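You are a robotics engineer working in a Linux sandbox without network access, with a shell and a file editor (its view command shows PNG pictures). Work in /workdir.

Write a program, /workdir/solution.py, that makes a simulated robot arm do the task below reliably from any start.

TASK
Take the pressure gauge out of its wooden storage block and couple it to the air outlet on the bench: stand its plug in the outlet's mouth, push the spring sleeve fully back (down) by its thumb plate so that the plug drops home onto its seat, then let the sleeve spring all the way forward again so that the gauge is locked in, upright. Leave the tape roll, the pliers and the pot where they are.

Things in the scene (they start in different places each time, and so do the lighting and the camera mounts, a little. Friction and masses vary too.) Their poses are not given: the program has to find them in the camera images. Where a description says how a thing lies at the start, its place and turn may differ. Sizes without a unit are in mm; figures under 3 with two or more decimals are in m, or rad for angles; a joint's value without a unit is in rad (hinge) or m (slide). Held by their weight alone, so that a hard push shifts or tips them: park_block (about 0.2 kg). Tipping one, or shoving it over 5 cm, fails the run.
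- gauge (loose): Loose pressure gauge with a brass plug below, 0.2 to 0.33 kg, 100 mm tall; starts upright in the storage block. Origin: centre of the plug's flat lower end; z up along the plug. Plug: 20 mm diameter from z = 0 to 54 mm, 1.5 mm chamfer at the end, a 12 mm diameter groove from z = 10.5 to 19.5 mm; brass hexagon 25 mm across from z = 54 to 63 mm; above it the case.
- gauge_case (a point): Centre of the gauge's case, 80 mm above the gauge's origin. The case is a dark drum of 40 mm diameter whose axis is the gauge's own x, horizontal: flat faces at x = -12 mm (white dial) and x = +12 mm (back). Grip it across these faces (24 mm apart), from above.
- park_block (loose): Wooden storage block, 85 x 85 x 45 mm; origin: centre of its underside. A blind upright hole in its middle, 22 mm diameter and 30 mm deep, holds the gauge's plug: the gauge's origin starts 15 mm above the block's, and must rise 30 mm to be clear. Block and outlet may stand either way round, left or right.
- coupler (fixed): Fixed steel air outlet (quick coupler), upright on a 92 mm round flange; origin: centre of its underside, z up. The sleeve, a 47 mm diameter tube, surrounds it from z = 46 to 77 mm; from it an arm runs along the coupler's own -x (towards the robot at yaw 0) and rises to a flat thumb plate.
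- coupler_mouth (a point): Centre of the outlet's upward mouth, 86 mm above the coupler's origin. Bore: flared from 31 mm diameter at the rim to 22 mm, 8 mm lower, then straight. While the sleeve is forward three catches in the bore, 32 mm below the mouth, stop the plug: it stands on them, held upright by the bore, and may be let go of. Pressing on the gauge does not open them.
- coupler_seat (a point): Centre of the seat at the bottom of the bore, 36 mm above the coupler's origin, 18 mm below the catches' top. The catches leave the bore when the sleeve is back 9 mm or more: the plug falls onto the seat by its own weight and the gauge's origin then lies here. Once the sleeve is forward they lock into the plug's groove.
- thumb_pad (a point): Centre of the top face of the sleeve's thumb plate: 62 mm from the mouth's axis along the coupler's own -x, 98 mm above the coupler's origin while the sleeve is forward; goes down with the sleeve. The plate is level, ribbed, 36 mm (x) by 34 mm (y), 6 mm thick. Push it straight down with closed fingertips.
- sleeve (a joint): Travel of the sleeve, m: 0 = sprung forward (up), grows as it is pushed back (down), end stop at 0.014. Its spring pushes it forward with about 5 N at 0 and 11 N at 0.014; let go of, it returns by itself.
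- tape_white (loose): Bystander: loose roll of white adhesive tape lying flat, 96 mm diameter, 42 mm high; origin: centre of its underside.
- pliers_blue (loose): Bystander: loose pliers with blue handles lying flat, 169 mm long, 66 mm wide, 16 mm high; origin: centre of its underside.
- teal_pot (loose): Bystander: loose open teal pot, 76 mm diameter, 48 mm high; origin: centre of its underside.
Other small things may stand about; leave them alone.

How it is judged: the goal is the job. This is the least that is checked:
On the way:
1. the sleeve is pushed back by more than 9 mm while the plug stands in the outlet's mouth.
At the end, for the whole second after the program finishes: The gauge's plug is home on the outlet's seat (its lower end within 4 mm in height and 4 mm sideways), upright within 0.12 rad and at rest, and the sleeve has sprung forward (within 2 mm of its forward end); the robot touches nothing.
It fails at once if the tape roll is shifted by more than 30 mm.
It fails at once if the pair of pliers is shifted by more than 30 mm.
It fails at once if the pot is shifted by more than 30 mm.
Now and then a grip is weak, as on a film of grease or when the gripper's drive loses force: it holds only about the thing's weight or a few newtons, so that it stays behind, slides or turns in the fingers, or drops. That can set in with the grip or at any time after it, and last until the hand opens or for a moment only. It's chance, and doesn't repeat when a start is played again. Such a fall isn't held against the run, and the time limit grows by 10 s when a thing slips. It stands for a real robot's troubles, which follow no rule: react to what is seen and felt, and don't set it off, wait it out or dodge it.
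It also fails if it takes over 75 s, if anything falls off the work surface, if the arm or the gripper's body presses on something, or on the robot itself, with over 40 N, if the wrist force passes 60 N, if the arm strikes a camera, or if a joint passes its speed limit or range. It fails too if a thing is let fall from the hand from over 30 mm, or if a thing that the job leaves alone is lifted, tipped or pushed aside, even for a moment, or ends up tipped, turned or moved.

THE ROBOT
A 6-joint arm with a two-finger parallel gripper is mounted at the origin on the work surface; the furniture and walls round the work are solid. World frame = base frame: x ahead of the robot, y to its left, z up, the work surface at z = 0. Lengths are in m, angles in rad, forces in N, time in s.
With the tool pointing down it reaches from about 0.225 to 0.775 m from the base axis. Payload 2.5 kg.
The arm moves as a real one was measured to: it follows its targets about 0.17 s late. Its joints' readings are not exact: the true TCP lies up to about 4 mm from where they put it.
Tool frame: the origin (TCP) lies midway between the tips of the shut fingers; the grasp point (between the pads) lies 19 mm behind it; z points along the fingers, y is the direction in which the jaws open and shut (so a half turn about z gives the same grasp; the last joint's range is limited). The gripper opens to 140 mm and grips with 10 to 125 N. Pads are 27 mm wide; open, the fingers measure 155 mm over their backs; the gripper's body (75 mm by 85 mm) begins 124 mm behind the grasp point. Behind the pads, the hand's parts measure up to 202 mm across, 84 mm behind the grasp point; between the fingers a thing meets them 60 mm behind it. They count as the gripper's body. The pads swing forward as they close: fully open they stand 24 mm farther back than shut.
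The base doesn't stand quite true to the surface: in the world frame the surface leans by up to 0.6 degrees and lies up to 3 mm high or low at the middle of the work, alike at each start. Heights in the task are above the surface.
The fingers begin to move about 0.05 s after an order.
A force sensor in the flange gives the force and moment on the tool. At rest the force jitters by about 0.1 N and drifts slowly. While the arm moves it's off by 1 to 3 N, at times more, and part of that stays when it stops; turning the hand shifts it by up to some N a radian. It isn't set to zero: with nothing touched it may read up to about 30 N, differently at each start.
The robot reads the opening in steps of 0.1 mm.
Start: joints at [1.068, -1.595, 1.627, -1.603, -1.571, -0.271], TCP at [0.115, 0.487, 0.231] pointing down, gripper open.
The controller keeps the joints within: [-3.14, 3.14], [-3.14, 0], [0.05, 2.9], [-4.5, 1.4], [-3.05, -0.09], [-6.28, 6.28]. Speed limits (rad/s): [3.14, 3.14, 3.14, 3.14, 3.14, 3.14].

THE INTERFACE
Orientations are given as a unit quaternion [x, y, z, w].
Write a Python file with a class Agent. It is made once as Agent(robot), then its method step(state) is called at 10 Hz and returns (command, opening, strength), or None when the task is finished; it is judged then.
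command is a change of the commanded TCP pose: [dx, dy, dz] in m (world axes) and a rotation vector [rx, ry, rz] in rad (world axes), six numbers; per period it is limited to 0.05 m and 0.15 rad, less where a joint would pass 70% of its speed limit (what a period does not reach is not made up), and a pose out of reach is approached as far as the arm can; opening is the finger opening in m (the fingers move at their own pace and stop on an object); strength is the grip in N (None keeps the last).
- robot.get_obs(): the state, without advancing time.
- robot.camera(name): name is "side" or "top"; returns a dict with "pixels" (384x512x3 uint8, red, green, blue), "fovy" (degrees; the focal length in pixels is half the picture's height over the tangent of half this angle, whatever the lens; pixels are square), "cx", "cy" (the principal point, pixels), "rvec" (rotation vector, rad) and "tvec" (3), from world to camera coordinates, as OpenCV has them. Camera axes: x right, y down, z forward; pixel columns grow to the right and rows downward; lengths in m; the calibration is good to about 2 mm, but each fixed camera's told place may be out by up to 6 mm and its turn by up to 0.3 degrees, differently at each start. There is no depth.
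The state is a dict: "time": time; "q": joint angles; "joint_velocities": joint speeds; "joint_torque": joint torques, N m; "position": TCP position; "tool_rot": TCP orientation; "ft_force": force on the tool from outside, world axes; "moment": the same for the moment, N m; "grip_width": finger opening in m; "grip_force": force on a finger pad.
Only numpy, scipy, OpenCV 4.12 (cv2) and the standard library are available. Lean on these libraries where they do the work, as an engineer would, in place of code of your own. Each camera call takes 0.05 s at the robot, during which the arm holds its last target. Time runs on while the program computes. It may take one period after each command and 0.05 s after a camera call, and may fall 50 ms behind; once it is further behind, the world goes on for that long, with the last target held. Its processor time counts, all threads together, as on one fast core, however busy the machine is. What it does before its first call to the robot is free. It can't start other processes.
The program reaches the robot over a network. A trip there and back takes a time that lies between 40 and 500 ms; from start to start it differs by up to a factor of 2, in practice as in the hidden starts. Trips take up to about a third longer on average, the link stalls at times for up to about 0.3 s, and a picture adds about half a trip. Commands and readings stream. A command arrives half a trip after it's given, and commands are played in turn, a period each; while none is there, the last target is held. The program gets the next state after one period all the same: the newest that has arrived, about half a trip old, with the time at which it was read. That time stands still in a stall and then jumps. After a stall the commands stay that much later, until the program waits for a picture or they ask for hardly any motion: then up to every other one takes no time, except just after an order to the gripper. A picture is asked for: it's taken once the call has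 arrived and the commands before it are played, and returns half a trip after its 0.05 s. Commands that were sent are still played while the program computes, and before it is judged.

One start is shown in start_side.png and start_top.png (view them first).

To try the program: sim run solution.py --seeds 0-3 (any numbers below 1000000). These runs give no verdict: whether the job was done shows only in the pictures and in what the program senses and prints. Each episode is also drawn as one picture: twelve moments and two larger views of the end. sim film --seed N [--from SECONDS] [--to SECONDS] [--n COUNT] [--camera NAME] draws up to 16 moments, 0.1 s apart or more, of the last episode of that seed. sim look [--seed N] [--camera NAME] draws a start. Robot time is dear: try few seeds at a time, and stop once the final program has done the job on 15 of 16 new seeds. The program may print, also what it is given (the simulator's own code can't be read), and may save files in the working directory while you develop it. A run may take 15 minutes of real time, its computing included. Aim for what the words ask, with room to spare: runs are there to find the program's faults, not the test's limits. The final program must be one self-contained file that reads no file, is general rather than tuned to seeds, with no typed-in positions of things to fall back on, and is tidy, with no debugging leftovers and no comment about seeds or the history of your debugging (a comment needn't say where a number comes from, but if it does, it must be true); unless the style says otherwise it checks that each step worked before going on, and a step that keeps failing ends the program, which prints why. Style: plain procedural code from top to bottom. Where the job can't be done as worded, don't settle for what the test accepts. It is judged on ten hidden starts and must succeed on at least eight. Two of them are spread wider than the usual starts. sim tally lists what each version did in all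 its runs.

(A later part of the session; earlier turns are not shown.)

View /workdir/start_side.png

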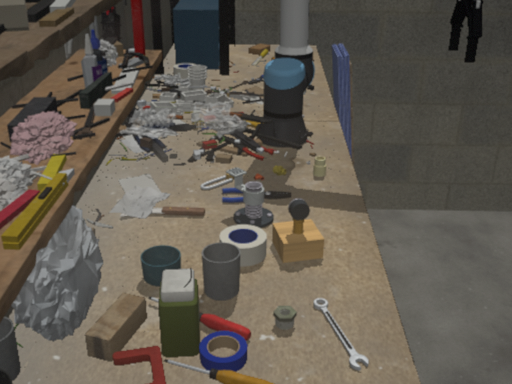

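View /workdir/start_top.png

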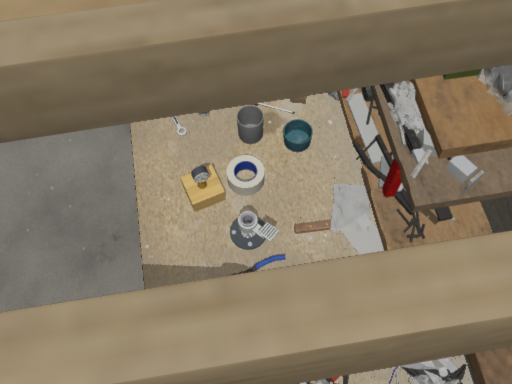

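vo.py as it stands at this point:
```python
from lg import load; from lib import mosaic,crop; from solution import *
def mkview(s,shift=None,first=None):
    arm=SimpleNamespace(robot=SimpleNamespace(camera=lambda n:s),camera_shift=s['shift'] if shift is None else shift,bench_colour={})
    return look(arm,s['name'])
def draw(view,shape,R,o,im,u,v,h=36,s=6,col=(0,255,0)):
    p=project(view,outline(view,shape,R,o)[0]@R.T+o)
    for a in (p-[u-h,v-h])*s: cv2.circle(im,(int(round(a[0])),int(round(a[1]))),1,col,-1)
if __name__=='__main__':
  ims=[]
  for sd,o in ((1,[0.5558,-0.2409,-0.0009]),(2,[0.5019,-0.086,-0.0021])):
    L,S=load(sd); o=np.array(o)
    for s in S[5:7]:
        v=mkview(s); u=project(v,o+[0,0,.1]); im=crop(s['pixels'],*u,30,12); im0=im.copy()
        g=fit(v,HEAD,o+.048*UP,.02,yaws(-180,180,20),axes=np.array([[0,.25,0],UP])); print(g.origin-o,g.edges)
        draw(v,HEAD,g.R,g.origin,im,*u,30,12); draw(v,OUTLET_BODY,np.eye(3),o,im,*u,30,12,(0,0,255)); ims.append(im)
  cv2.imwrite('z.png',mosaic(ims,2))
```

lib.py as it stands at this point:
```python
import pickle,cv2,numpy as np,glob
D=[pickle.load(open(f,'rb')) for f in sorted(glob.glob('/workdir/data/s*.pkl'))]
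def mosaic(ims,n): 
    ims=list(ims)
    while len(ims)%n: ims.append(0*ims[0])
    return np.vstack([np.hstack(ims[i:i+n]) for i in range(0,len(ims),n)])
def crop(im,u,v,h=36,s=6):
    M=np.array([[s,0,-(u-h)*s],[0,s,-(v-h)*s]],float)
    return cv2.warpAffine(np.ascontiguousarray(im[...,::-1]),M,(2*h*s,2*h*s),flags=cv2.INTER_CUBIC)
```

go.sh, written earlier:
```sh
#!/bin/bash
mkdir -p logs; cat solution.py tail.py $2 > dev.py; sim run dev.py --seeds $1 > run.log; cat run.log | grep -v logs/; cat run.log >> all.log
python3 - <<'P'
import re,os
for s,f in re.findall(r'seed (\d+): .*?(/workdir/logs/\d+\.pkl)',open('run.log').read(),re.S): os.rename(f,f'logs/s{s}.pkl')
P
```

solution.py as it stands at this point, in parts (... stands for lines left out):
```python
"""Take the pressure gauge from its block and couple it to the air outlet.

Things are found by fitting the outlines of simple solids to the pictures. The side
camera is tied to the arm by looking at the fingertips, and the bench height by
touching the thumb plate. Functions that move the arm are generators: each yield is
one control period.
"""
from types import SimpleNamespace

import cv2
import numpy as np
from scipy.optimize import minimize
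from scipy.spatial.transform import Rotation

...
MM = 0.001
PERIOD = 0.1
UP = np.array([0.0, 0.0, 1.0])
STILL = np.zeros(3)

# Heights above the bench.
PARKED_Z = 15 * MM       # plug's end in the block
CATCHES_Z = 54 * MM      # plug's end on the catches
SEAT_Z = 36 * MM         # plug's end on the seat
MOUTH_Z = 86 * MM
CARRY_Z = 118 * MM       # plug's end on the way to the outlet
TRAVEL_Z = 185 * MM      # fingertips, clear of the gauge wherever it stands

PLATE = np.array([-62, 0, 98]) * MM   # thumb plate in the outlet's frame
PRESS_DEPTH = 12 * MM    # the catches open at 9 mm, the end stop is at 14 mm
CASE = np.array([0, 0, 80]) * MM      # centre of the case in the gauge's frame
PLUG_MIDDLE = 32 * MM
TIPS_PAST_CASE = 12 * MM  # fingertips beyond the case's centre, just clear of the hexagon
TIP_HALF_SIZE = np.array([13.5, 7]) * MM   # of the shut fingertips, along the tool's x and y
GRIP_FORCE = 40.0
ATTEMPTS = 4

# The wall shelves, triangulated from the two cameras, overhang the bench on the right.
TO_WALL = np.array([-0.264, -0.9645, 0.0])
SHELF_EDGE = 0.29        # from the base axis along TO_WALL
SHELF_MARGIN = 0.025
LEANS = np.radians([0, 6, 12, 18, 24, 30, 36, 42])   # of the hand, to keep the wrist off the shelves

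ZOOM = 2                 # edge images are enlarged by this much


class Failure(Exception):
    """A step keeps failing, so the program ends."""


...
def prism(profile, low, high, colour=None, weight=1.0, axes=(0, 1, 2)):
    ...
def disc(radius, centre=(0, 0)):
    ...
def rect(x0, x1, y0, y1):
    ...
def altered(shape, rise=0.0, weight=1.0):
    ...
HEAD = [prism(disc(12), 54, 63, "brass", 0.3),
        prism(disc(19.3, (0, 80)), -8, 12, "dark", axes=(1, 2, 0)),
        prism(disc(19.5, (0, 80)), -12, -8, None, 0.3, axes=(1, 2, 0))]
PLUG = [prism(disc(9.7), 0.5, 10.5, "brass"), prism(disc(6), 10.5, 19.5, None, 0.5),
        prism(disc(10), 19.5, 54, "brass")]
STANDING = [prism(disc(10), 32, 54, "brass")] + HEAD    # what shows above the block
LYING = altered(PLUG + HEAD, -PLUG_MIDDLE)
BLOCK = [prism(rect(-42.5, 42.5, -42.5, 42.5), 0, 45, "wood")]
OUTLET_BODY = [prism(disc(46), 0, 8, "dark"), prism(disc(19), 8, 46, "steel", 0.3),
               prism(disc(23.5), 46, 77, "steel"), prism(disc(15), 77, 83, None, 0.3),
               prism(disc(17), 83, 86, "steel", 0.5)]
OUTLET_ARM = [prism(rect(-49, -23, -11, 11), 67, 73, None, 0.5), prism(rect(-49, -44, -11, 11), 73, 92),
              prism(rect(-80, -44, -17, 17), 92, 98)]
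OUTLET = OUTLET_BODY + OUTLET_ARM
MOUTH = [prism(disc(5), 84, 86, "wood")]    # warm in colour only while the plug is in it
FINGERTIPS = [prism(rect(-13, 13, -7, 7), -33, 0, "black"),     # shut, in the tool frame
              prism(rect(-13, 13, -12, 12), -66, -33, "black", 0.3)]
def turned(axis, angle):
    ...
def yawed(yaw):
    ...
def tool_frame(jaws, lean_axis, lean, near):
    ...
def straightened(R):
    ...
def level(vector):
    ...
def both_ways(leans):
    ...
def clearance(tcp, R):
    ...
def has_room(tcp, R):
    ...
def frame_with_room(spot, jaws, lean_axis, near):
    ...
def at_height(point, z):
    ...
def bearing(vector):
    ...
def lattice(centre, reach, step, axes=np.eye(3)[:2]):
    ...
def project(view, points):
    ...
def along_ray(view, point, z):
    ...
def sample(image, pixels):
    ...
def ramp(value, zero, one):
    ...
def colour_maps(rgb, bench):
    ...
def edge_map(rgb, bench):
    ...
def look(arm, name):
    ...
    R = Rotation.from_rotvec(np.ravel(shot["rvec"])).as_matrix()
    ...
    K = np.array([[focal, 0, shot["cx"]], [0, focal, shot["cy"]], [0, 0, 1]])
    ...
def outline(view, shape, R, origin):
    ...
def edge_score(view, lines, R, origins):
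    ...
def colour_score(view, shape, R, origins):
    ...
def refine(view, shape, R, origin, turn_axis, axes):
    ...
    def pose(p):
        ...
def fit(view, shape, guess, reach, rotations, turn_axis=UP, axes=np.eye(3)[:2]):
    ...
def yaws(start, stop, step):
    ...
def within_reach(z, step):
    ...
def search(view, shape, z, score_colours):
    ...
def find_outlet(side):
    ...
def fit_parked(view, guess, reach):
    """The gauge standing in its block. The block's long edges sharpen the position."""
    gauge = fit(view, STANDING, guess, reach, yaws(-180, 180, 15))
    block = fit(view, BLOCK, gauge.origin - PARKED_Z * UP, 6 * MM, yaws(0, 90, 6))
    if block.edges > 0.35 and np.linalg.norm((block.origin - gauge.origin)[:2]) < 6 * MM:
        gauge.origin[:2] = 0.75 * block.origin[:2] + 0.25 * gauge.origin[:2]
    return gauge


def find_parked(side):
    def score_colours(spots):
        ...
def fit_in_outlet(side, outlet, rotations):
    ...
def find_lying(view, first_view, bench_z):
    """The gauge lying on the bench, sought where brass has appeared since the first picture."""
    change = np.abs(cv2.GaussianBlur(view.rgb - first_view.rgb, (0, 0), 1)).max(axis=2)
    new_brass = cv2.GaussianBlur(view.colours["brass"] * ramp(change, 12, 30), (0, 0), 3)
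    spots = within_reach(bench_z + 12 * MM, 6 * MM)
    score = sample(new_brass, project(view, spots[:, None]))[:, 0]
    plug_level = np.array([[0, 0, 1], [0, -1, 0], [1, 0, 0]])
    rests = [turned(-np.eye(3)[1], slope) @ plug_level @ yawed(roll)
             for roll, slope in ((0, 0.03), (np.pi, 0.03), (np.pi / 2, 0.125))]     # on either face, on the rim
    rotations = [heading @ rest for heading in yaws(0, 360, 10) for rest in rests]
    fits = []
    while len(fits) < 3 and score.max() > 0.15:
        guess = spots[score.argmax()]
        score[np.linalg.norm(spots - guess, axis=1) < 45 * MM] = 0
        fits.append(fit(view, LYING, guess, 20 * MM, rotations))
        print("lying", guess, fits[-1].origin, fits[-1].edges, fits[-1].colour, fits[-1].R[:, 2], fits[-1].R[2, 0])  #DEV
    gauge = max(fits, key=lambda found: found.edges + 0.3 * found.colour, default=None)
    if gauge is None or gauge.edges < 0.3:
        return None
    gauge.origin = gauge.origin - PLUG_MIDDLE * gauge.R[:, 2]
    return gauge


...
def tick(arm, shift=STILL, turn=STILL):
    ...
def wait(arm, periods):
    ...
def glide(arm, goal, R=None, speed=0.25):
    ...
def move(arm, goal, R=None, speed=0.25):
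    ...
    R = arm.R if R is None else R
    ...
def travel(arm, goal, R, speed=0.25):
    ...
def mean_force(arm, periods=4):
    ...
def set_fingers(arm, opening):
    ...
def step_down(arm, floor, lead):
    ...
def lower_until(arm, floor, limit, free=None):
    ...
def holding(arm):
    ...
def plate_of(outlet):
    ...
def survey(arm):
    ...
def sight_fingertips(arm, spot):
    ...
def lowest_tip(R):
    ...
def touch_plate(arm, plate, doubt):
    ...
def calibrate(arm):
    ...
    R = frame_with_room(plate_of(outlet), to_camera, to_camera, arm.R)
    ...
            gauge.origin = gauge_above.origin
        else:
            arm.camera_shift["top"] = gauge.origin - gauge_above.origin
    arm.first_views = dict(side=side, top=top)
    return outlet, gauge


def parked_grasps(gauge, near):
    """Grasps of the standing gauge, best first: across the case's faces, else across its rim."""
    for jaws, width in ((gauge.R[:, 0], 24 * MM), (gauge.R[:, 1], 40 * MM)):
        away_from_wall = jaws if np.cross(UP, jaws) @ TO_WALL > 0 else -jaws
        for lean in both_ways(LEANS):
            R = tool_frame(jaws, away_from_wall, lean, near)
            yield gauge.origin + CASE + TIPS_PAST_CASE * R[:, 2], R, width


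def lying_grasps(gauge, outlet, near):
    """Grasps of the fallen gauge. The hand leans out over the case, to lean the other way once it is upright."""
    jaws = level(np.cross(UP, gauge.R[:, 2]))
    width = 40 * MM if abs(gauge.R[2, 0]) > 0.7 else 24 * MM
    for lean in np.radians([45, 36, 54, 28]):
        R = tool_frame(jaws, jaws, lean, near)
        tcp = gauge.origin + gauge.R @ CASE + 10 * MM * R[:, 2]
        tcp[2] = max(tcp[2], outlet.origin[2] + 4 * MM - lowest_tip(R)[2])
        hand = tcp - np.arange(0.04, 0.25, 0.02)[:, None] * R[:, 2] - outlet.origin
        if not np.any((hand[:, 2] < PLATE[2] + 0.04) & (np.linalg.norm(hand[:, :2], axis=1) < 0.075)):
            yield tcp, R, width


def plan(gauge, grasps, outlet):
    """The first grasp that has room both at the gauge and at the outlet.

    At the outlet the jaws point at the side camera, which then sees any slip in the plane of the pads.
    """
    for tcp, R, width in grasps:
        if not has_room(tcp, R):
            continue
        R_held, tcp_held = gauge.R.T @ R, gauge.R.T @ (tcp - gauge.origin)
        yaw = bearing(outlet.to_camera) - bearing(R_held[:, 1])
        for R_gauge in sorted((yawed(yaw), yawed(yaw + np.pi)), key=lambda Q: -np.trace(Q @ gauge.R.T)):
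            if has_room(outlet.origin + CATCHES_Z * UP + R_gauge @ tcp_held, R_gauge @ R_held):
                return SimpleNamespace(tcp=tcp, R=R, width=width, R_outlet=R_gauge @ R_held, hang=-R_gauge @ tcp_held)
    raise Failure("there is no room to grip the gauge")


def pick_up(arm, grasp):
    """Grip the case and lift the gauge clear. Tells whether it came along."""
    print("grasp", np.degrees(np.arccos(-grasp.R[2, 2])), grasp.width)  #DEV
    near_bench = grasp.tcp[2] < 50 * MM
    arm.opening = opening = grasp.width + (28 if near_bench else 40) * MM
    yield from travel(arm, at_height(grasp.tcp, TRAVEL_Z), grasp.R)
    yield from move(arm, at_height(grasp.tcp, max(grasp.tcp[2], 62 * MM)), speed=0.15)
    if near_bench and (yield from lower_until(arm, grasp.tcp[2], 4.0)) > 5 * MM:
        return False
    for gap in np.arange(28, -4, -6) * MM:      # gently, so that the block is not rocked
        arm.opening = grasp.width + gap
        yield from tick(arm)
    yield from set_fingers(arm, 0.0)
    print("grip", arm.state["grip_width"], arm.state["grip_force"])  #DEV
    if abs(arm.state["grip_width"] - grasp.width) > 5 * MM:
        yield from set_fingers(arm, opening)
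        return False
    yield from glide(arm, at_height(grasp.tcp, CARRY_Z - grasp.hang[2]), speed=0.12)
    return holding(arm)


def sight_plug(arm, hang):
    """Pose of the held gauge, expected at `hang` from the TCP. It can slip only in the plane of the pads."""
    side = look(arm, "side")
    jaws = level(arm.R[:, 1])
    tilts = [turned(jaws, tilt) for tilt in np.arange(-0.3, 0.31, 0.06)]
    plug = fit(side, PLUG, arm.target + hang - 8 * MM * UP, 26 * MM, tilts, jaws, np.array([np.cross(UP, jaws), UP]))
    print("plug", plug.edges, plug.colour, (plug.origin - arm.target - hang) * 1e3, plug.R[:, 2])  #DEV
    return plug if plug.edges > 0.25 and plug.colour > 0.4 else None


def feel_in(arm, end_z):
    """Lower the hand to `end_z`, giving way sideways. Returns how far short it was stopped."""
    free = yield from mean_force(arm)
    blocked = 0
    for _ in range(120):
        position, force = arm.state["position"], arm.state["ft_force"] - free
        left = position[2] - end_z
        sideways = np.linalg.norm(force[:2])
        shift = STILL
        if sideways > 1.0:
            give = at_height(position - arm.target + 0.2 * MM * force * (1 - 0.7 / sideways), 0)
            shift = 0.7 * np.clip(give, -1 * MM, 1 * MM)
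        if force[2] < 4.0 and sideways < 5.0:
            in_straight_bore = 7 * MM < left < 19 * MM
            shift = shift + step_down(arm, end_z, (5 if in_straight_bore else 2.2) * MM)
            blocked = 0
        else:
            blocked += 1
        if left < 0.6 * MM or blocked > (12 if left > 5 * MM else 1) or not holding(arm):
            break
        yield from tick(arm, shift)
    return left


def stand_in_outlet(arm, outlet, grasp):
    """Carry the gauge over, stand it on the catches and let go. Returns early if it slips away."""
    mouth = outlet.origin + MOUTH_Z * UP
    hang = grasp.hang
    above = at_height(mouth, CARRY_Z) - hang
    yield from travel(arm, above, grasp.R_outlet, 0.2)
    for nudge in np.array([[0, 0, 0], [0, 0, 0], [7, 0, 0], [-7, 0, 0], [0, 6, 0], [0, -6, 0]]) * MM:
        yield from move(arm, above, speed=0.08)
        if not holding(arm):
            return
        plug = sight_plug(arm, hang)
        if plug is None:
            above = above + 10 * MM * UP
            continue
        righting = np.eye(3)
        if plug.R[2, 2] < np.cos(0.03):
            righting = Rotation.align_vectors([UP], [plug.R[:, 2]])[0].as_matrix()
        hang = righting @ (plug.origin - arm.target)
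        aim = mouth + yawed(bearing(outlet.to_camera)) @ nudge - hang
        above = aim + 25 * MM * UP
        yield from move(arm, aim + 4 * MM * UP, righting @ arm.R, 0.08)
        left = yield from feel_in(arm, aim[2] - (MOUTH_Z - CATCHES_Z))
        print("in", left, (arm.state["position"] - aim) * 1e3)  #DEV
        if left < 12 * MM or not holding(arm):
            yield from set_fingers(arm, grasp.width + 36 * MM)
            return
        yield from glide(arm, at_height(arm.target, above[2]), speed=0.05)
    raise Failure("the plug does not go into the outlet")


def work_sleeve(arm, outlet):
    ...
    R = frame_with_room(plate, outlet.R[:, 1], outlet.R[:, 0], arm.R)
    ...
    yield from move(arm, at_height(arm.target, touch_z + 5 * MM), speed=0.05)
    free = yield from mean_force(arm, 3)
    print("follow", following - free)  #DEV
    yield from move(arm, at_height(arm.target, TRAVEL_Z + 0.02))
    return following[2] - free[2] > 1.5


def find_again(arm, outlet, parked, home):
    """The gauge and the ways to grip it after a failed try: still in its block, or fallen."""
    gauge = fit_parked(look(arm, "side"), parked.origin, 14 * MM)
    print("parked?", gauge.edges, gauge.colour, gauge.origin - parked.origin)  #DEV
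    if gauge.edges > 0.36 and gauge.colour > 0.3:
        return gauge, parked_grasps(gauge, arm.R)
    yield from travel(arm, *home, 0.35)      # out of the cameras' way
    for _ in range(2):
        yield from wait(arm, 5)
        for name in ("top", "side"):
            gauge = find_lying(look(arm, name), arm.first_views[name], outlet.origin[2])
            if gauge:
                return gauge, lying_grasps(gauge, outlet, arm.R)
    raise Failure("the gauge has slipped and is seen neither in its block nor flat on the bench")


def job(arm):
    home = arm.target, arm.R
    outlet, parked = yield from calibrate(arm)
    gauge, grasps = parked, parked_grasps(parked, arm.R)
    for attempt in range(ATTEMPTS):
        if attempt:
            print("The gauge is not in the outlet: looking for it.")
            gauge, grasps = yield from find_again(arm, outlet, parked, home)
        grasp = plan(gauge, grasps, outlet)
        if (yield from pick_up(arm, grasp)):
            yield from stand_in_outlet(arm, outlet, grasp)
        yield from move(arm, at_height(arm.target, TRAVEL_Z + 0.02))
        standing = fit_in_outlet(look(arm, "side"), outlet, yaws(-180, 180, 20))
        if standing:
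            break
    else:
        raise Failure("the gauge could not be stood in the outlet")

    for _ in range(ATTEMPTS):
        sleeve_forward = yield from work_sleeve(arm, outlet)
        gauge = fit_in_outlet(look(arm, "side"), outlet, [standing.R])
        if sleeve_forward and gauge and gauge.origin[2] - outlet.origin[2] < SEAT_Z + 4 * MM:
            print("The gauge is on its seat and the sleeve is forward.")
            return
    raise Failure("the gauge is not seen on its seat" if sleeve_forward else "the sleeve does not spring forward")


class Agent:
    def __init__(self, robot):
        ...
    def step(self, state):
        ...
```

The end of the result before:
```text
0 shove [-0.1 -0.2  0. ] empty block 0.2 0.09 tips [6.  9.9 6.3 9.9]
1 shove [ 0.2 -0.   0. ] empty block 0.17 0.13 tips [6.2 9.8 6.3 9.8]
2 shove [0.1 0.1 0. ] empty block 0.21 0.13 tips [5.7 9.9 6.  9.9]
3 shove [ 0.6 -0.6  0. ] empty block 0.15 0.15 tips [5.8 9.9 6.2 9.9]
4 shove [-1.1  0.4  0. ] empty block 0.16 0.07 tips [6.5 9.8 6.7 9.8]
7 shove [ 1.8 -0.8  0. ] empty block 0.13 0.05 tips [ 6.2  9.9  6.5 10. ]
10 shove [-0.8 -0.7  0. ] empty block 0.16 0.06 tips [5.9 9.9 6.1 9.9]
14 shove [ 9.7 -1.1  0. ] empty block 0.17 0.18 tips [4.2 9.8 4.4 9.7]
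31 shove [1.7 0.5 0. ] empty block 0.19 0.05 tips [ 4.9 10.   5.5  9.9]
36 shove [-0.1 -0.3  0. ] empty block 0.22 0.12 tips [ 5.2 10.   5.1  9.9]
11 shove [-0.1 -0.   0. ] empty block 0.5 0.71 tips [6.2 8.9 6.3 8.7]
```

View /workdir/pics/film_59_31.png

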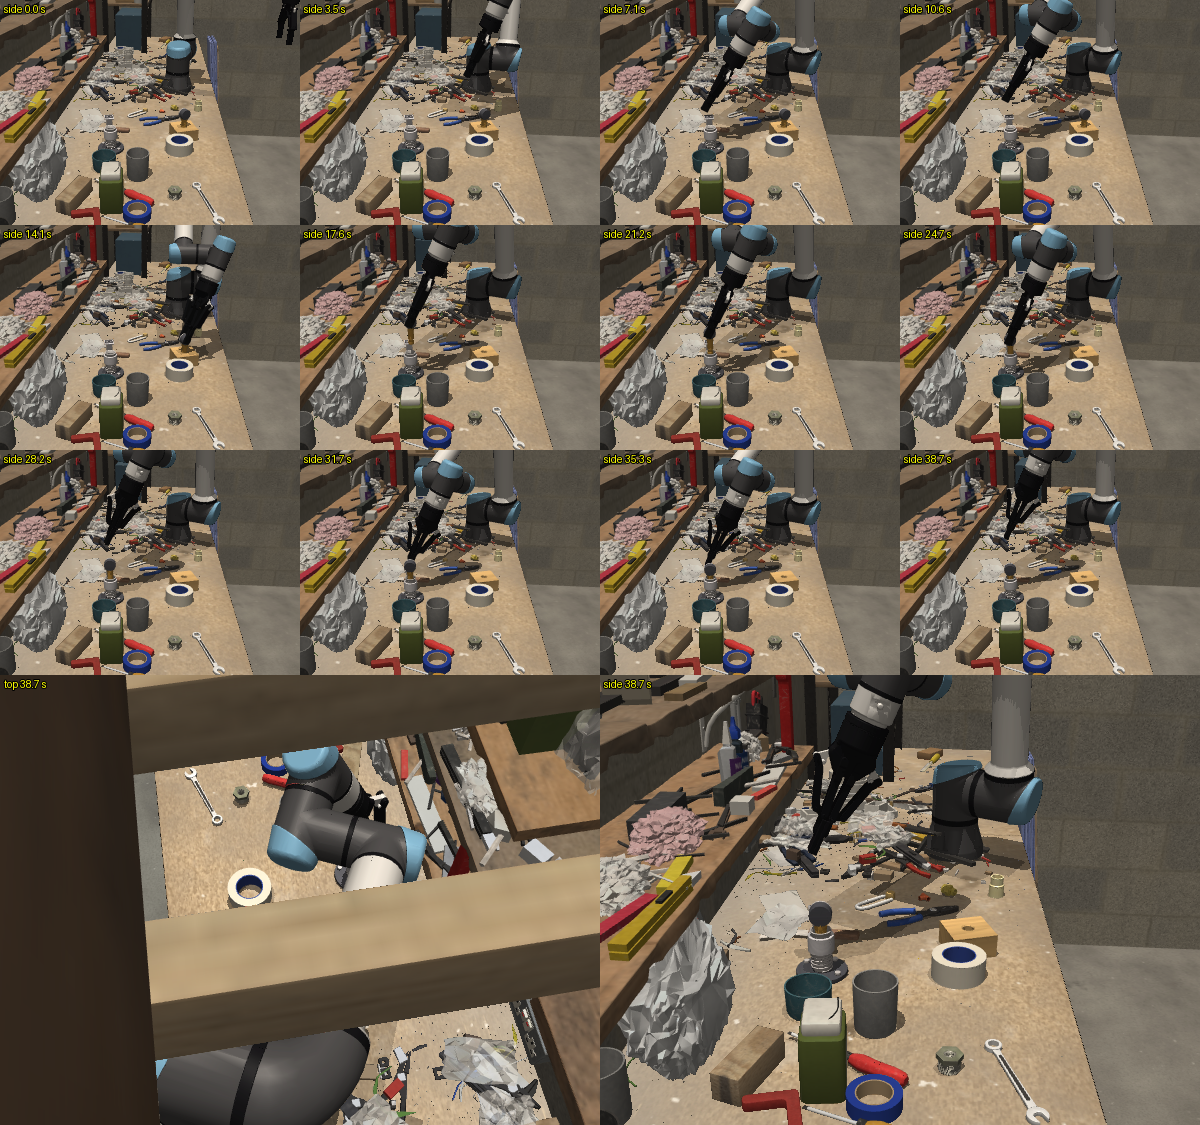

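```bash
cd /workdir; python3 - <<'E'
s=open('solution.py').read()
s=s.replace('''gauge.origin - PARKED_Z * UP, 6 * MM, yaws(0, 90, 6))
    if block.edges > 0.35 and np.linalg.norm((block.origin - gauge.origin)[:2]) < 6 * MM:
        gauge.origin[:2] = 0.75 * block.origin[:2] + 0.25 * gauge.origin[:2]
''','''gauge.origin - PARKED_Z * UP, 10 * MM, yaws(0, 90, 5))
    if block.edges > 0.35 and np.linalg.norm((block.origin - gauge.origin)[:2]) < 12 * MM:
        gauge.origin[:2] = block.origin[:2]
''')
open('solution.py','w').write(s)
E
cat > t4.py <<'E'
from vo import *; from lib import D; import solution
solution.print=lambda *a:None
Z=dict(side=STILL,top=STILL); out=[]
for i,d in enumerate(D):
    v=mkview(dict(d['side'],name='side'),Z); w=mkview(dict(d['top'],name='top'),Z); o=find_outlet(v); g=find_parked(v)
    g0=fit(v,STANDING,g.origin,.01,yaws(-180,180,15)); b=fit(v,BLOCK,g.origin-.015*UP,.004,yaws(0,90,5))
    o2=fit(w,OUTLET,o.origin,.03,[o.R]); g2=fit_parked(w,g.origin,.03); b2=fit(w,BLOCK,g2.origin-.015*UP,.004,yaws(0,90,5));  g20=fit(w,STANDING,g2.origin,.01,yaws(-180,180,15))
    r=((g2.origin-g.origin)-(o2.origin-o.origin))[:2]*1e3
    print(i,f'side b {b.edges:.2f}',np.round((g0.origin-g.origin)[:2]*1e3,1),f'top o {o2.edges:.2f} g {g2.edges:.2f} b {b2.edges:.2f}',np.round((g20.origin-g2.origin)[:2]*1e3,1),'rel',np.round(r,1))
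    if o2.edges>.33 and g2.edges>.48: out.append(np.r_[r,(g.origin-o.origin)[:2]])
out=np.array(out); print(out.mean(0),out.std(0),np.linalg.lstsq(np.c_[out[:,2:],np.ones(len(out))],out[:,0],rcond=None)[:2])
E
OMP_NUM_THREADS=1 python3 t4.py
cat > topple.py <<'E'

_real=stand_in_outlet; _done=[]
def stand_in_outlet(arm,outlet,grasp):
    if _done: return (yield from _real(arm,outlet,grasp))
    _done.append(1); rng=np.random.default_rng()
    v=arm.first_views['side']; t=arm.first_views['top']; spots=lattice(at_height((arm.target+outlet.origin)/2,0),.12,.01)
    free=lambda w:cv2.blur((np.abs(np.log((w.rgb+4)/(arm.bench_colour['side' if w is v else 'top']+4))).max(2)<.3).astype(np.float32),(1,1))
    ring=lattice(STILL,.07,.01); sc=sum(sample(free(w),project(w,spots[:,None]+ring)).mean(1) for w in (v,t))-.5*np.linalg.norm(spots-spots.mean(0),axis=1)-5*np.maximum(spots@TO_WALL-.1,0)
    p=spots[sc.argmax()]; a=rng.uniform(0,2*np.pi); Q=turned(np.array([np.cos(a),np.sin(a),0]),.25)
    R=Q@straightened(arm.R); hang=R@grasp.R_outlet.T@grasp.hang
    yield from move(arm,at_height(p,arm.target[2]),R); yield from move(arm,p+.008*UP-hang,speed=.1)
    arm.opening=.14; yield from glide(arm,arm.target+.1*UP,speed=.3); print('toppled',p,a)
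E
time ./go.sh 40-43 topple.py
```

```text
0 side b 0.55 [ 0.5 -0.1] top o 0.56 g 0.62 b 0.65 [-0.5  0.3] rel [0.1 0. ]
1 side b 0.67 [ 4.5 -2.8] top o 0.49 g 0.62 b 0.62 [-1.1  0.3] rel [-3.4 -0.8]
2 side b 0.63 [ 6.7 -1.5] top o 0.56 g 0.63 b 0.63 [-0.8  0.1] rel [ 0.7 -1.7]
3 side b 0.59 [ 4.1 -2.4] top o 0.50 g 0.62 b 0.70 [-1.   0.9] rel [-2.3  1. ]
4 side b 0.59 [ 5.2 -0.9] top o 0.56 g 0.60 b 0.65 [-1.   0.4] rel [-3.7  2.6]
5 side b 0.67 [ 3.7 -1.6] top o 0.54 g 0.65 b 0.62 [-1.4  0.3] rel [-0.1 -1.5]
6 side b 0.55 [ 2.2 -0.4] top o 0.52 g 0.62 b 0.62 [-0.9 -0.1] rel [ 0.7 -1.4]
7 side b 0.60 [ 0.2 -0.3] top o 0.53 g 0.34 b 0.09 [1.3 4.4] rel [-18.8  -7.4]
8 side b 0.66 [-1.3  0.6] top o 0.48 g 0.63 b 0.59 [-0.6  0.5] rel [-2.6  0.2]
9 side b 0.48 [ 1.  -0.6] top o 0.39 g 0.57 b 0.60 [-1.1  0.2] rel [-0.4 -0.5]
10 side b 0.67 [0.3 0.1] top o 0.53 g 0.62 b 0.59 [-1.4  0.1] rel [-3.8  4. ]
11 side b 0.61 [ 1.  -0.5] top o 0.54 g 0.13 b 0.14 [11.5 -1.6] rel [37.6 -7.1]
12 side b 0.65 [ 0.1 -0.2] top o 0.53 g 0.64 b 0.67 [-0.6  0.1] rel [-2.8  1.1]
13 side b 0.62 [-0.9  0.9] top o 0.55 g 0.62 b 0.65 [-0.8  0.9] rel [ 1.1 -1.3]
14 side b 0.58 [ 7.  -1.3] top o 0.04 g 0.07 b 0.11 [ 2.5 -8.7] rel [  6.7 -18.7]
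15 side b 0.64 [ 5.2 -1.1] top o 0.36 g 0.63 b 0.28 [0. 0.] rel [-4.7  1.6]
16 side b 0.64 [ 2.7 -1.3] top o 0.55 g 0.47 b 0.16 [-0.  -0.1] rel [-10.7   3.9]
17 side b 0.68 [ 2.3 -0.5] top o 0.51 g 0.60 b 0.67 [-1.   0.1] rel [-0.9  0.2]
18 side b 0.55 [-2.2  0.2] top o 0.53 g 0.60 b 0.51 [-1.5 -0.2] rel [-1.4 -0.6]
19 side b 0.64 [ 4.9 -2.3] top o 0.54 g 0.62 b 0.63 [-1.5 -0.1] rel [0.9 0.1]
20 side b 0.58 [ 7.  -1.9] top o 0.49 g 0.64 b 0.61 [-1.1  0.4] rel [-9.4  3.6]
21 side b 0.66 [5.1 0.1] top o 0.52 g 0.58 b 0.67 [-0.9 -0.2] rel [-4.1  0.2]
22 side b 0.61 [-2.   0.3] top o 0.56 g 0.64 b 0.65 [-1.2 -0.1] rel [ 1.4 -1.9]
23 side b 0.64 [ 3.8 -1.5] top o 0.57 g 0.59 b 0.63 [-1.4  0.3] rel [-2.4  0.3]
24 side b 0.53 [ 1.4 -0.2] top o 0.51 g 0.57 b 0.63 [-0.7 -0.5] rel [-4.7  1.3]
25 side b 0.40 [ 6.7 -1.5] top o 0.50 g 0.60 b 0.60 [-1.1  0.6] rel [1.  1.3]
26 side b 0.53 [ 5.3 -0.1] top o 0.56 g 0.59 b 0.67 [-1.5 -0.2] rel [ 2.3 -2.2]
27 side b 0.63 [ 2.2 -0.7] top o 0.54 g 0.64 b 0.71 [-0.8  0.3] rel [-5.9  0.2]
28 side b 0.65 [ 2.4 -0.5] top o 0.53 g 0.65 b 0.66 [-0.8  0.1] rel [-1.2 -0.1]
29 side b 0.45 [-0.1 -0.2] top o 0.52 g 0.64 b 0.64 [-1.2 -0.1] rel [-1.9  3. ]
30 side b 0.61 [5. 0.] top o 0.21 g 0.61 b 0.56 [-1.5  0. ] rel [-1.9  2.2]
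31 side b 0.49 [-0.3  0.5] top o 0.43 g 0.15 b 0.06 [-1.3 -4.4] rel [ 14.5 -39.9]
32 side b 0.66 [ 3.8 -1.1] top o 0.52 g 0.61 b 0.69 [-1.1 -0.1] rel [-3.9  0.8]
33 side b 0.58 [ 5.1 -2. ] top o 0.52 g 0.63 b 0.65 [-1.1  0.1] rel [-3.9  2. ]
34 side b 0.50 [-0.5 -0.3] top o 0.56 g 0.59 b 0.59 [-0.2  0.2] rel [ 2.1 -0.1]
35 side b 0.63 [-0.  -0.4] top o 0.49 g 0.55 b 0.66 [-0.8 -0.3] rel [-4.6  1.4]
36 side b 0.71 [-1.2 -0.1] top o 0.02 g 0.58 b 0.64 [-0.3  0.1] rel [-6.9 14.6]
37 side b 0.65 [ 6.2 -2.4] top o 0.54 g 0.65 b 0.69 [-1.1  0.1] rel [-4.9  1.3]
38 side b 0.57 [ 4.8 -0.8] top o 0.55 g 0.64 b 0.69 [-1.   0.3] rel [ 1.7 -0.5]
39 side b 0.61 [ 1.  -0.1] top o 0.55 g 0.65 b 0.67 [-1.5  0.9] rel [-2.6  0.4]
[-1.93060543  0.42469111 -0.00326695 -0.00459082] [2.67309817 1.49693154 0.07777262 0.18125727] (array([23.31175021, -5.24502284, -1.87852596]), array([103.45656066]))
seed 40: ran (23.92 s, 1.84 s of it while the program computed)
  peaks (forces smoothed over 0.04 s; joint_speed as a share of its limit): {'wrist_N': 5.29, 'joint_speed': 0.46}
  printed:
    [4.8] tips 0.5861 0.9956 [-3.3229  2.949 ]
    [5.7] tips 0.6 0.9998 [-3.3284  3.198 ]
    [8.5] touch -0.0001 -0.0009 3
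    [8.9] cal 12.0 [ 0.6035 -0.3577 -0.0002] [ 0.5047 -0.0833  0.0148] top 0.5391 [0.0142 0.0079 0.    ] 0.1793 [ 0.0164 -0.002   0.    ]
    [8.9] grasp 18.0 0.024
    [12.3] grip 0.023 39.9137
    [16.8] toppled [ 0.6741 -0.1023  0.    ] 6.262
    [17.5] mouth 0.0
    [17.5] The gauge is not in the outlet: looking for it.
    [17.5] parked? 0.1947 0.1025 [ 0.0025 -0.0001  0.    ]
    [21.1] lying [ 0.677  -0.127   0.0118] [ 0.6764 -0.1109  0.0118] 0.3342 0.8818 [ 0.1855 -0.9822  0.03  ] -0.9996
    [21.1] lying [ 0.671  -0.079   0.0118] [ 0.6742 -0.1004  0.0118] 0.2687 0.5817 [ 0.0368 -0.9915  0.1247] 0.0
    [21.1] Giving up: there is no room to grip the gauge.
seed 41: ran (23.67 s, 1.84 s of it while the program computed)
  peaks (forces smoothed over 0.04 s; joint_speed as a share of its limit): {'wrist_N': 5.16, 'joint_speed': 0.45}
  printed:
    [4.4] tips 0.5267 0.9928 [5.9581 5.334 ]
    [5.4] tips 0.6066 0.9903 [5.8773 5.2851]
    [8.5] touch -0.0014 -0.002 3
    [9.0] cal 0.0 [ 0.5233 -0.0998 -0.0014] [ 0.5264 -0.2627  0.0136] top 0.5522 [0.0045 0.0009 0.    ] 0.5657 [-0.0021  0.      0.    ]
    [9.0] grasp 6.0 0.024
    [12.1] grip 0.0227 39.3477
    [16.7] toppled [ 0.6439 -0.0618  0.    ] 4.4406
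    [17.4] mouth 0.0
    [17.4] The gauge is not in the outlet: looking for it.
    [17.4] parked? 0.2127 0.0377 [ 0.0014 -0.      0.    ]
    [20.7] lying [ 0.623  -0.067   0.0106] [ 0.6241 -0.0663  0.0106] 0.4769 0.7241 [-0.9909 -0.1312  0.03  ] 0.9996
    [20.7] lying [ 0.539  -0.277   0.0106] [ 0.5465 -0.2908  0.0106] 0.1885 0.2121 [-0.3737  0.9191  0.1247] 0.0
    [20.7] Giving up: there is no room to grip the gauge.
seed 42: ran (24.49 s, 2.52 s of it while the program computed)
  peaks (forces smoothed over 0.04 s; joint_speed as a share of its limit): {'wrist_N': 5.13, 'joint_speed': 0.61}
  printed:
    [4.0] tips 0.6325 0.9869 [0.4701 3.006 ]
    [5.0] tips 0.6111 0.994 [0.3109 3.62  ]
    [8.1] touch -0.0014 -0.0027 3
    [8.6] cal 0.0 [ 0.4915 -0.041  -0.0018] [ 0.5614 -0.2107  0.0132] top 0.0217 [0. 0. 0.] 0.5659 [ 0.0002 -0.0066  0.    ]
    [8.6] grasp 0.0 0.024
    [12.3] grip 0.0227 39.7091
    [16.8] toppled [ 0.6165 -0.0359  0.    ] 1.0178
    [17.5] mouth 0.0
    [17.5] The gauge is not in the outlet: looking for it.
    [17.5] parked? 0.2034 0.3459 [ 0.0168 -0.0133  0.    ]
    [20.9] lying [ 0.665  -0.055   0.0102] [ 0.6507 -0.0478  0.0102] 0.4431 0.8601 [ 0.9086 -0.3987  0.1247] 0.0
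    [20.9] lying [ 0.623  -0.037   0.0102] [ 0.6488 -0.0481  0.0102] 0.3595 0.8535 [ 0.894  -0.4471  0.03  ] -0.9996
    [20.9] lying [ 0.569  -0.223   0.0102] [ 0.5641 -0.2131  0.0102] 0.2201 0.2529 [-0.9853  0.1684  0.03  ] -0.9996
    [20.9] Giving up: there is no room to grip the gauge.
seed 43: ran (24.92 s, 2.47 s of it while the program computed)
  peaks (forces smoothed over 0.04 s; joint_speed as a share of its limit): {'wrist_N': 5.09, 'joint_speed': 0.57}
  printed:
    [4.5] tips 0.4643 0.9939 [-3.5848 -2.1411]
    [5.5] tips 0.4526 0.9922 [-3.527 -1.34 ]
    [8.5] touch -0.0019 -0.0027 3
    [9.0] cal 0.0 [ 0.457 -0.148 -0.002] [ 0.5057 -0.3708  0.013 ] top 0.5686 [-0.0009 -0.002   0.    ] 0.6212 [ 0.0025 -0.0003  0.    ]
    [9.0] grasp 24.0 0.024
    [12.3] grip 0.0227 40.2228
    [16.7] toppled [ 0.4816 -0.2418  0.    ] 4.3543
    [17.6] mouth 0.0
    [17.6] The gauge is not in the outlet: looking for it.
    [17.6] parked? 0.1405 0.0879 [-0.0018  0.0006  0.    ]
    [21.1] lying [ 0.449 -0.235  0.01 ] [ 0.457  -0.2295  0.01  ] 0.5812 0.8865 [-0.884  -0.4665  0.03  ] 0.9996
    [21.1] lying [ 0.521 -0.379  0.01 ] [ 0.5264 -0.3593  0.01  ] 0.2041 0.5194 [-0.317  -0.9402  0.1247] 0.0
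    [21.1] lying [ 0.491 -0.217  0.01 ] [ 0.4828 -0.2016  0.01  ] 0.3193 0.2485 [-0.0066  0.9995  0.03  ] 0.9996
    [21.1] Giving up: there is no room to grip the gauge.
seed 40 drawn, picture: /workdir/pics/film_63_40.png
seed 41 drawn, picture: /workdir/pics/film_63_41.png
seed 42 drawn, picture: /workdir/pics/film_63_42.png
seed 43 drawn, picture: /workdir/pics/film_63_43.png
4 run

real	1m10.188s
user	0m0.078s
sys	0m0.008s
```

```bash
cd /workdir; cat > vl.py <<'E'
from vo import *; import sys,solution
ims=[]
for sd in sys.argv[1:]:
    L,S=load(sd); s=[x for x in S if x['name']=='top'][1]; v=mkview(s); g=find_lying(v,mkview(S[1],s['shift']),-.001)
    o=g.origin+PLUG_MIDDLE*g.R[:,2]; u=project(v,o); im=crop(s['pixels'],*u,45,6); draw(v,LYING,g.R,o,im,*u,45,6); ims.append(im)
cv2.imwrite('z.png',mosaic(ims,2))
E
python3 vl.py 40 41 42 43 >/dev/null
```

View /workdir/z.png

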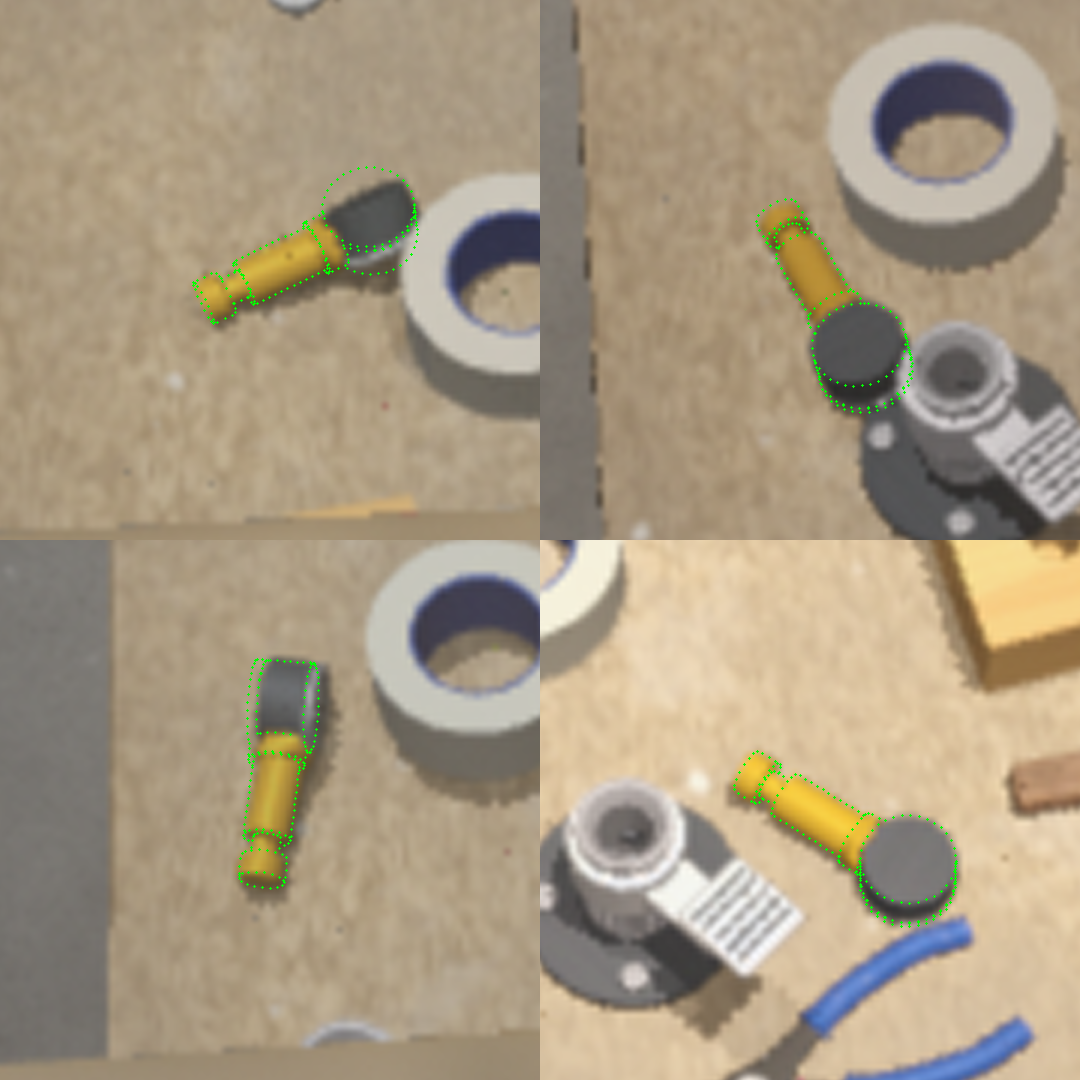

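```bash
cd /workdir; python3 - <<'E'
s=open('solution.py').read()
s=s.replace('view.colours["brass"] * ramp(change','view.colours["wood"] * ramp(change')
s=s.replace('''             for roll, slope in ((0, 0.03), (np.pi, 0.03), (np.pi / 2, 0.125))]     # on either face, on the rim''',
'''             for slope, first in ((0.03, 0), (0.125, np.pi / 2))    # on a face, or on the rim
             for roll in (first, first + np.pi)]''')
s=s.replace('''    gauge.origin = gauge.origin - PLUG_MIDDLE * gauge.R[:, 2]
''','''    gauge.origin = gauge.origin - PLUG_MIDDLE * gauge.R[:, 2]
    gauge.floor = bench_z
''')
s=s.replace('''CARRY_Z = 118 * MM       # plug's end on the way to the outlet
''','''BLOCK_TOP = 45 * MM
''')
s=s.replace("# fingertips, clear of the gauge wherever it stands","# fingertips: clear of the gauge, and a held gauge clear of the outlet")
s=s.replace("   # of the hand, to keep the wrist off the shelves\n","   # of the hand, to keep the wrist off the shelves\nRIGHTING_LEANS = np.radians([45, 36, 54, 28])        # of the hand, to stand a fallen gauge up\n")
a=s.index("def parked_grasps"); b=s.index("def sight_plug")
s=s[:a]+'''def parked_grasps(gauge, near):
    """Grasps of the standing gauge, best first: across the case's faces, else across its rim."""
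    for jaws, width in ((gauge.R[:, 0], 24 * MM), (gauge.R[:, 1], 40 * MM)):
        away_from_wall = jaws if np.cross(UP, jaws) @ TO_WALL > 0 else -jaws
        for lean in both_ways(LEANS):
            R = tool_frame(jaws, away_from_wall, lean, near)
            tcp = gauge.origin + CASE + TIPS_PAST_CASE * R[:, 2]
            if has_room(tcp, R):
                yield SimpleNamespace(tcp=tcp, R=R, width=width)


def lying_grasps(gauge, leans, outlet, near):
    """Grasps of the fallen gauge's case that miss the outlet; a positive lean is away from the plug."""
    jaws = level(np.cross(UP, gauge.R[:, 2]))
    width = 40 * MM if abs(gauge.R[2, 0]) > 0.7 else 24 * MM
    for lean in leans:
        R = tool_frame(jaws, jaws, lean, near)
        tcp = gauge.origin + gauge.R @ CASE + 10 * MM * R[:, 2]
        tcp[2] = max(tcp[2], gauge.floor + 4 * MM - lowest_tip(R)[2])
        spine = tcp - np.arange(0, 0.2, 0.015)[:, None] * R[:, 2]
        fingers = np.vstack([spine + side * (width / 2 + 15 * MM) * jaws for side in (-1, 0, 1)])
        low = fingers[fingers[:, 2] < plate_of(outlet)[2] + 20 * MM]
        gap = min(np.linalg.norm((low - part)[:, :2], axis=1).min() for part in (outlet.origin, plate_of(outlet)))
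        if gap > 38 * MM and has_room(tcp, R):
            yield SimpleNamespace(tcp=tcp, R=R, width=width)


def plan(gauge, grasps, outlet):
    """The first grasp that also has room at the outlet, with the tool's pose there; or None.

    At the outlet the jaws point at the side camera, which then sees any slip in the plane of the pads.
    """
    for grasp in grasps:
        R_held, tcp_held = gauge.R.T @ grasp.R, gauge.R.T @ (grasp.tcp - gauge.origin)
        yaw = bearing(outlet.to_camera) - bearing(R_held[:, 1])
        for R_gauge in sorted((yawed(yaw), yawed(yaw + np.pi)), key=lambda R: -np.trace(R @ gauge.R.T)):
            grasp.R_outlet, grasp.hang = R_gauge @ R_held, -R_gauge @ tcp_held
            if has_room(outlet.origin + CATCHES_Z * UP - grasp.hang, grasp.R_outlet):
                return grasp
    return None


def pick_up(arm, grasp):
    """Grip the case and lift the gauge clear. Tells whether it came along."""
    print("grasp", np.degrees(np.arccos(-grasp.R[2, 2])), grasp.width)  #DEV
    among_clutter = grasp.tcp[2] < BLOCK_TOP
    arm.opening = opening = grasp.width + (24 if among_clutter else 40) * MM
    yield from travel(arm, at_height(grasp.tcp, TRAVEL_Z), grasp.R)
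    yield from move(arm, at_height(grasp.tcp, 60 * MM) if among_clutter else grasp.tcp, speed=0.15)
    if among_clutter and (yield from lower_until(arm, grasp.tcp[2], 4.0)) > 5 * MM:
        return False
    for gap in np.arange(22, -4, -5) * MM:      # gently, so that the block is not rocked
        arm.opening = grasp.width + gap
        yield from tick(arm)
    yield from set_fingers(arm, 0.0)
    print("grip", arm.state["grip_width"], arm.state["grip_force"])  #DEV
    if abs(arm.state["grip_width"] - grasp.width) > 5 * MM:
        yield from set_fingers(arm, opening)
        return False
    yield from glide(arm, at_height(grasp.tcp, TRAVEL_Z), speed=0.12)
    return holding(arm)


def lay_on_block(arm, gauge, block_top, outlet):
    """Lay the fallen gauge on the block, turned so that it can be stood up from there.

    Returns the grasp that will do so, or None if the gauge slipped on the way.
    """
    middle = at_height(gauge.origin + 43 * MM * gauge.R[:, 2], gauge.floor)
    for first, turn in product(lying_grasps(gauge, both_ways(LEANS), outlet, arm.R), both_ways(np.arange(0, 3.2, 0.2))):
        Q = yawed(turn)
        tcp = block_top + Q @ (first.tcp - middle)
        laid = SimpleNamespace(origin=block_top + Q @ (gauge.origin - middle), R=Q @ gauge.R, floor=block_top[2])
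        second = plan(laid, lying_grasps(laid, RIGHTING_LEANS[:1], outlet, Q @ first.R), outlet)
        if second and has_room(tcp, Q @ first.R):
            break
    else:
        raise Failure("the fallen gauge lies where the hand has no room")
    if not (yield from pick_up(arm, first)):
        return None
    yield from travel(arm, at_height(tcp, TRAVEL_Z), Q @ first.R)
    yield from move(arm, tcp + 15 * MM * UP, speed=0.15)
    if not holding(arm):
        return None
    print("laid", (yield from lower_until(arm, tcp[2], 5.0)))  #DEV
    yield from set_fingers(arm, first.width + 30 * MM)
    yield from glide(arm, at_height(tcp, TRAVEL_Z))
    return second


'''+s[b:]
s=s.replace("above = at_height(mouth, CARRY_Z) - hang","above = at_height(mouth - hang, TRAVEL_Z)")
s=s.replace("from types import","from itertools import product\nfrom types import")
a=s.index("def find_again("); b=s.index("        if standing:")
s=s[:a]+'''def plan_from_block(arm, gauge, outlet):
    grasp = plan(gauge, parked_grasps(gauge, arm.R), outlet)
    if grasp is None:
        raise Failure("the hand has no room to take the gauge from its block to the outlet")
    return grasp


def recover(arm, outlet, parked, home):
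    """Find the gauge after a failed try, still in its block or fallen, and return a grasp for it."""
    gauge = fit_parked(look(arm, "side"), parked.origin, 14 * MM)
    print("parked?", gauge.edges, gauge.colour, gauge.origin - parked.origin)  #DEV
    if gauge.edges > 0.33 and gauge.colour > 0.25:
        return plan_from_block(arm, gauge, outlet)
    yield from travel(arm, *home, 0.35)      # out of the cameras' way
    for name in ("top", "side", "top", "side"):
        yield from wait(arm, 4)
        gauge = find_lying(look(arm, name), arm.first_views[name], outlet.origin[2])
        if gauge:
            print("The gauge has fallen: picking it up.")
            block_top = parked.origin + (BLOCK_TOP - PARKED_Z) * UP
            return (plan(gauge, lying_grasps(gauge, RIGHTING_LEANS, outlet, arm.R), outlet)
                    or (yield from lay_on_block(arm, gauge, block_top, outlet)))
    raise Failure("the gauge has slipped and is seen neither in its block nor flat on the bench")


def job(arm):
    home = arm.target, arm.R
    outlet, parked = yield from calibrate(arm)
    grasp = plan_from_block(arm, parked, outlet)
    for attempt in range(ATTEMPTS):
        if attempt:
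            print("The gauge is not in the outlet: looking for it.")
            grasp = yield from recover(arm, outlet, parked, home)
        if grasp and (yield from pick_up(arm, grasp)):
            yield from stand_in_outlet(arm, outlet, grasp)
        yield from move(arm, at_height(arm.target, TRAVEL_Z + 0.02))
        standing = fit_in_outlet(look(arm, "side"), outlet, yaws(-180, 180, 20))
'''+s[b:]
open('solution.py','w').write(s)
E
time ./go.sh 40-43 topple.py | grep -v 'tips\|touch\|cal '
```

```text
seed 40: ran (70.77 s, 2.46 s of it while the program computed)
  peaks (forces smoothed over 0.04 s; joint_speed as a share of its limit): {'wrist_N': 8.56, 'joint_speed': 0.55}
  printed:
    [9.0] grasp 18.0 0.024
    [12.2] grip 0.0232 38.9382
    [16.6] toppled [ 0.6734 -0.1022  0.    ] 0.8188
    [17.4] mouth 0.0
    [17.4] The gauge is not in the outlet: looking for it.
    [17.4] parked? 0.255 0.0854 [0.0012 0.0002 0.    ]
    [20.8] lying [ 0.683  -0.121   0.0115] [ 0.6768 -0.1094  0.0115] 0.4819 0.7863 [ 0.347  -0.9295  0.1247] -0.0
    [20.8] lying [ 0.665  -0.079   0.0115] [ 0.6713 -0.1007  0.0115] 0.2107 0.5802 [ 0.3493 -0.9287  0.1247] -0.0
    [20.8] The gauge has fallen: picking it up.
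    [20.8] grasp 0.0 0.024
    [38.2] grip 0.0227 39.0402
    [44.4] laid 0.0007
    [45.5] grasp 45.0 0.024
    [48.9] grip 0.0224 38.9862
    [52.5] plug 0.4495 0.9732 [ 0.1455  1.0826 -5.0254] [0.0039 0.0291 0.9996]
    [58.1] in 0.0023 [ -0.0348   0.0599 -29.6896]
    [59.3] mouth 1.0
    [59.3] on outlet 0.6068 0.7316 [0.     0.0002 0.0523]
    [65.8] press 0.0112 [-1.6398  2.7825  7.8045]
    [68.0] follow [-0.3759  0.4515  3.5473]
    [69.2] mouth 1.0
    [69.2] on outlet 0.5515 0.7295 [-0.0001 -0.0006  0.0344]
    [69.2] The gauge is on its seat and the sleeve is forward.
seed 41: ran (80.5 s, 3.05 s of it while the program computed)
  peaks (forces smoothed over 0.04 s; joint_speed as a share of its limit): {'wrist_N': 17.8, 'joint_speed': 0.42}
  printed:
    [9.0] grasp 6.0 0.024
    [11.9] grip 0.0227 38.9928
    [16.5] toppled [ 0.6439 -0.0618  0.    ] 2.8062
    [17.2] mouth 0.0
    [17.2] The gauge is not in the outlet: looking for it.
    [17.2] parked? 0.212 0.0291 [ 0.0016 -0.0001  0.    ]
    [20.4] lying [ 0.563  -0.283   0.0106] [ 0.5785 -0.2758  0.0106] 0.2439 0.0887 [-0.5098  0.8512  0.1247] -0.0
    [20.4] lying [ 0.617  -0.019   0.0106] [ 0.6165 -0.0226  0.0106] 0.5354 0.851 [-0.2657  0.9636  0.03  ] 0.9996
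    [20.4] lying [ 0.527  -0.253   0.0106] [ 0.5188 -0.2497  0.0106] 0.1958 0.2171 [ 0.4718 -0.8729  0.1247] -0.0
    [20.4] The gauge has fallen: picking it up.
    [20.4] grasp 45.0 0.04
    [37.6] grip 0.0395 6.0334
    [42.8] plug 0.3781 0.9993 [ 0.1533  0.4655 -3.0154] [-0.0159 -0.0484  0.9987]
    [48.0] in 0.0207 [ -0.1309   0.2737 -11.3462]
    [49.2] plug 0.3722 0.9914 [-0.0496 -0.1507  0.9001] [0.0036 0.0111 0.9999]
    [54.4] in 0.0216 [ -0.2331   0.2624 -10.4378]
    [55.6] plug 0.3894 0.9969 [0.0353 0.1073 0.0211] [0.0021 0.0065 1.    ]
    [59.3] in 0.03 [ 0.4158 -0.4097 -2.0138]
    [60.3] plug 0.3939 0.996 [-0.032  -0.0971 -0.3111] [0.002  0.0062 1.    ]
    [66.7] in 0.0214 [  2.3863  -0.5794 -10.6081]
    [68.1] plug 0.3868 0.9857 [-0.0034 -0.0102  0.4262] [0.0021 0.0064 1.    ]
    [73.2] in 0.022 [-1.3481 -1.5679 -9.9809]
    [74.6] plug 0.4068 0.9867 [-0.1643 -0.499  -0.2578] [0.0056 0.0171 0.9998]
    [78.4] in 0.0292 [ 0.4462  0.4378 -2.8376]
    [79.1] Giving up: the plug does not go into the outlet.
seed 42: ran (62.83 s, 3.06 s of it while the program computed)
  peaks (forces smoothed over 0.04 s; joint_speed as a share of its limit): {'wrist_N': 9.15, 'joint_speed': 0.67}
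  printed:
    [8.6] grasp 0.0 0.024
    [12.2] grip 0.0227 39.3579
    [16.8] toppled [ 0.6147 -0.0354  0.    ] 6.1052
    [17.4] mouth 0.0
    [17.4] The gauge is not in the outlet: looking for it.
    [17.4] parked? 0.2433 0.211 [ 0.013  -0.0145  0.    ]
    [20.6] lying [ 0.599  -0.223   0.0094] [ 0.6158 -0.2119  0.0094] 0.2496 0.0542 [-0.7263  0.6759  0.1247] 0.0
    [20.6] lying [ 0.551  -0.217   0.0094] [ 0.5307 -0.2124  0.0094] 0.2584 0.2128 [ 0.5524 -0.8242  0.1247] 0.0
    [20.6] lying [ 0.605  -0.073   0.0094] [ 0.6066 -0.0626  0.0094] 0.5604 0.7514 [-0.3231 -0.9459  0.03  ] 0.9996
    [20.6] The gauge has fallen: picking it up.
    [20.6] grasp 28.0 0.04
    [39.4] grip 0.0374 39.5922
    [43.4] plug 0.3994 0.9921 [ 2.1786  5.926  -2.2958] [-0.0123 -0.0333  0.9994]
    [50.0] in 0.0003 [ -0.1711   0.1976 -31.6867]
    [51.3] mouth 1.0
    [51.3] on outlet 0.5437 0.6367 [0.0002 0.0005 0.0546]
    [58.0] press 0.0116 [-3.0974  1.4201  8.1437]
    [60.1] follow [-2.1085  0.7067  3.8349]
    [61.2] mouth 1.0
    [61.2] on outlet 0.4457 0.8618 [0.0004 0.001  0.03  ]
    [61.2] The gauge is on its seat and the sleeve is forward.
seed 43: stopped at 15.07 s: the arm or the gripper's body pressed on something with over 40 N (arm forearm on wall_shelf_1_c0) (15.07 s, 0.57 s of it while the program computed)
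  peaks (forces smoothed over 0.04 s; joint_speed as a share of its limit): {'wrist_N': 5.18, 'joint_speed': 0.47}
  printed:
    [8.9] grasp 24.0 0.024
    [12.2] grip 0.0227 39.2487
seed 40 drawn, picture: /workdir/pics/film_67_40.png
seed 41 drawn, picture: /workdir/pics/film_67_41.png
seed 42 drawn, picture: /workdir/pics/film_67_42.png
seed 43 drawn, picture: /workdir/pics/film_67_43.png
4 run

real	2m32.399s
user	0m0.070s
sys	0m0.026s
```

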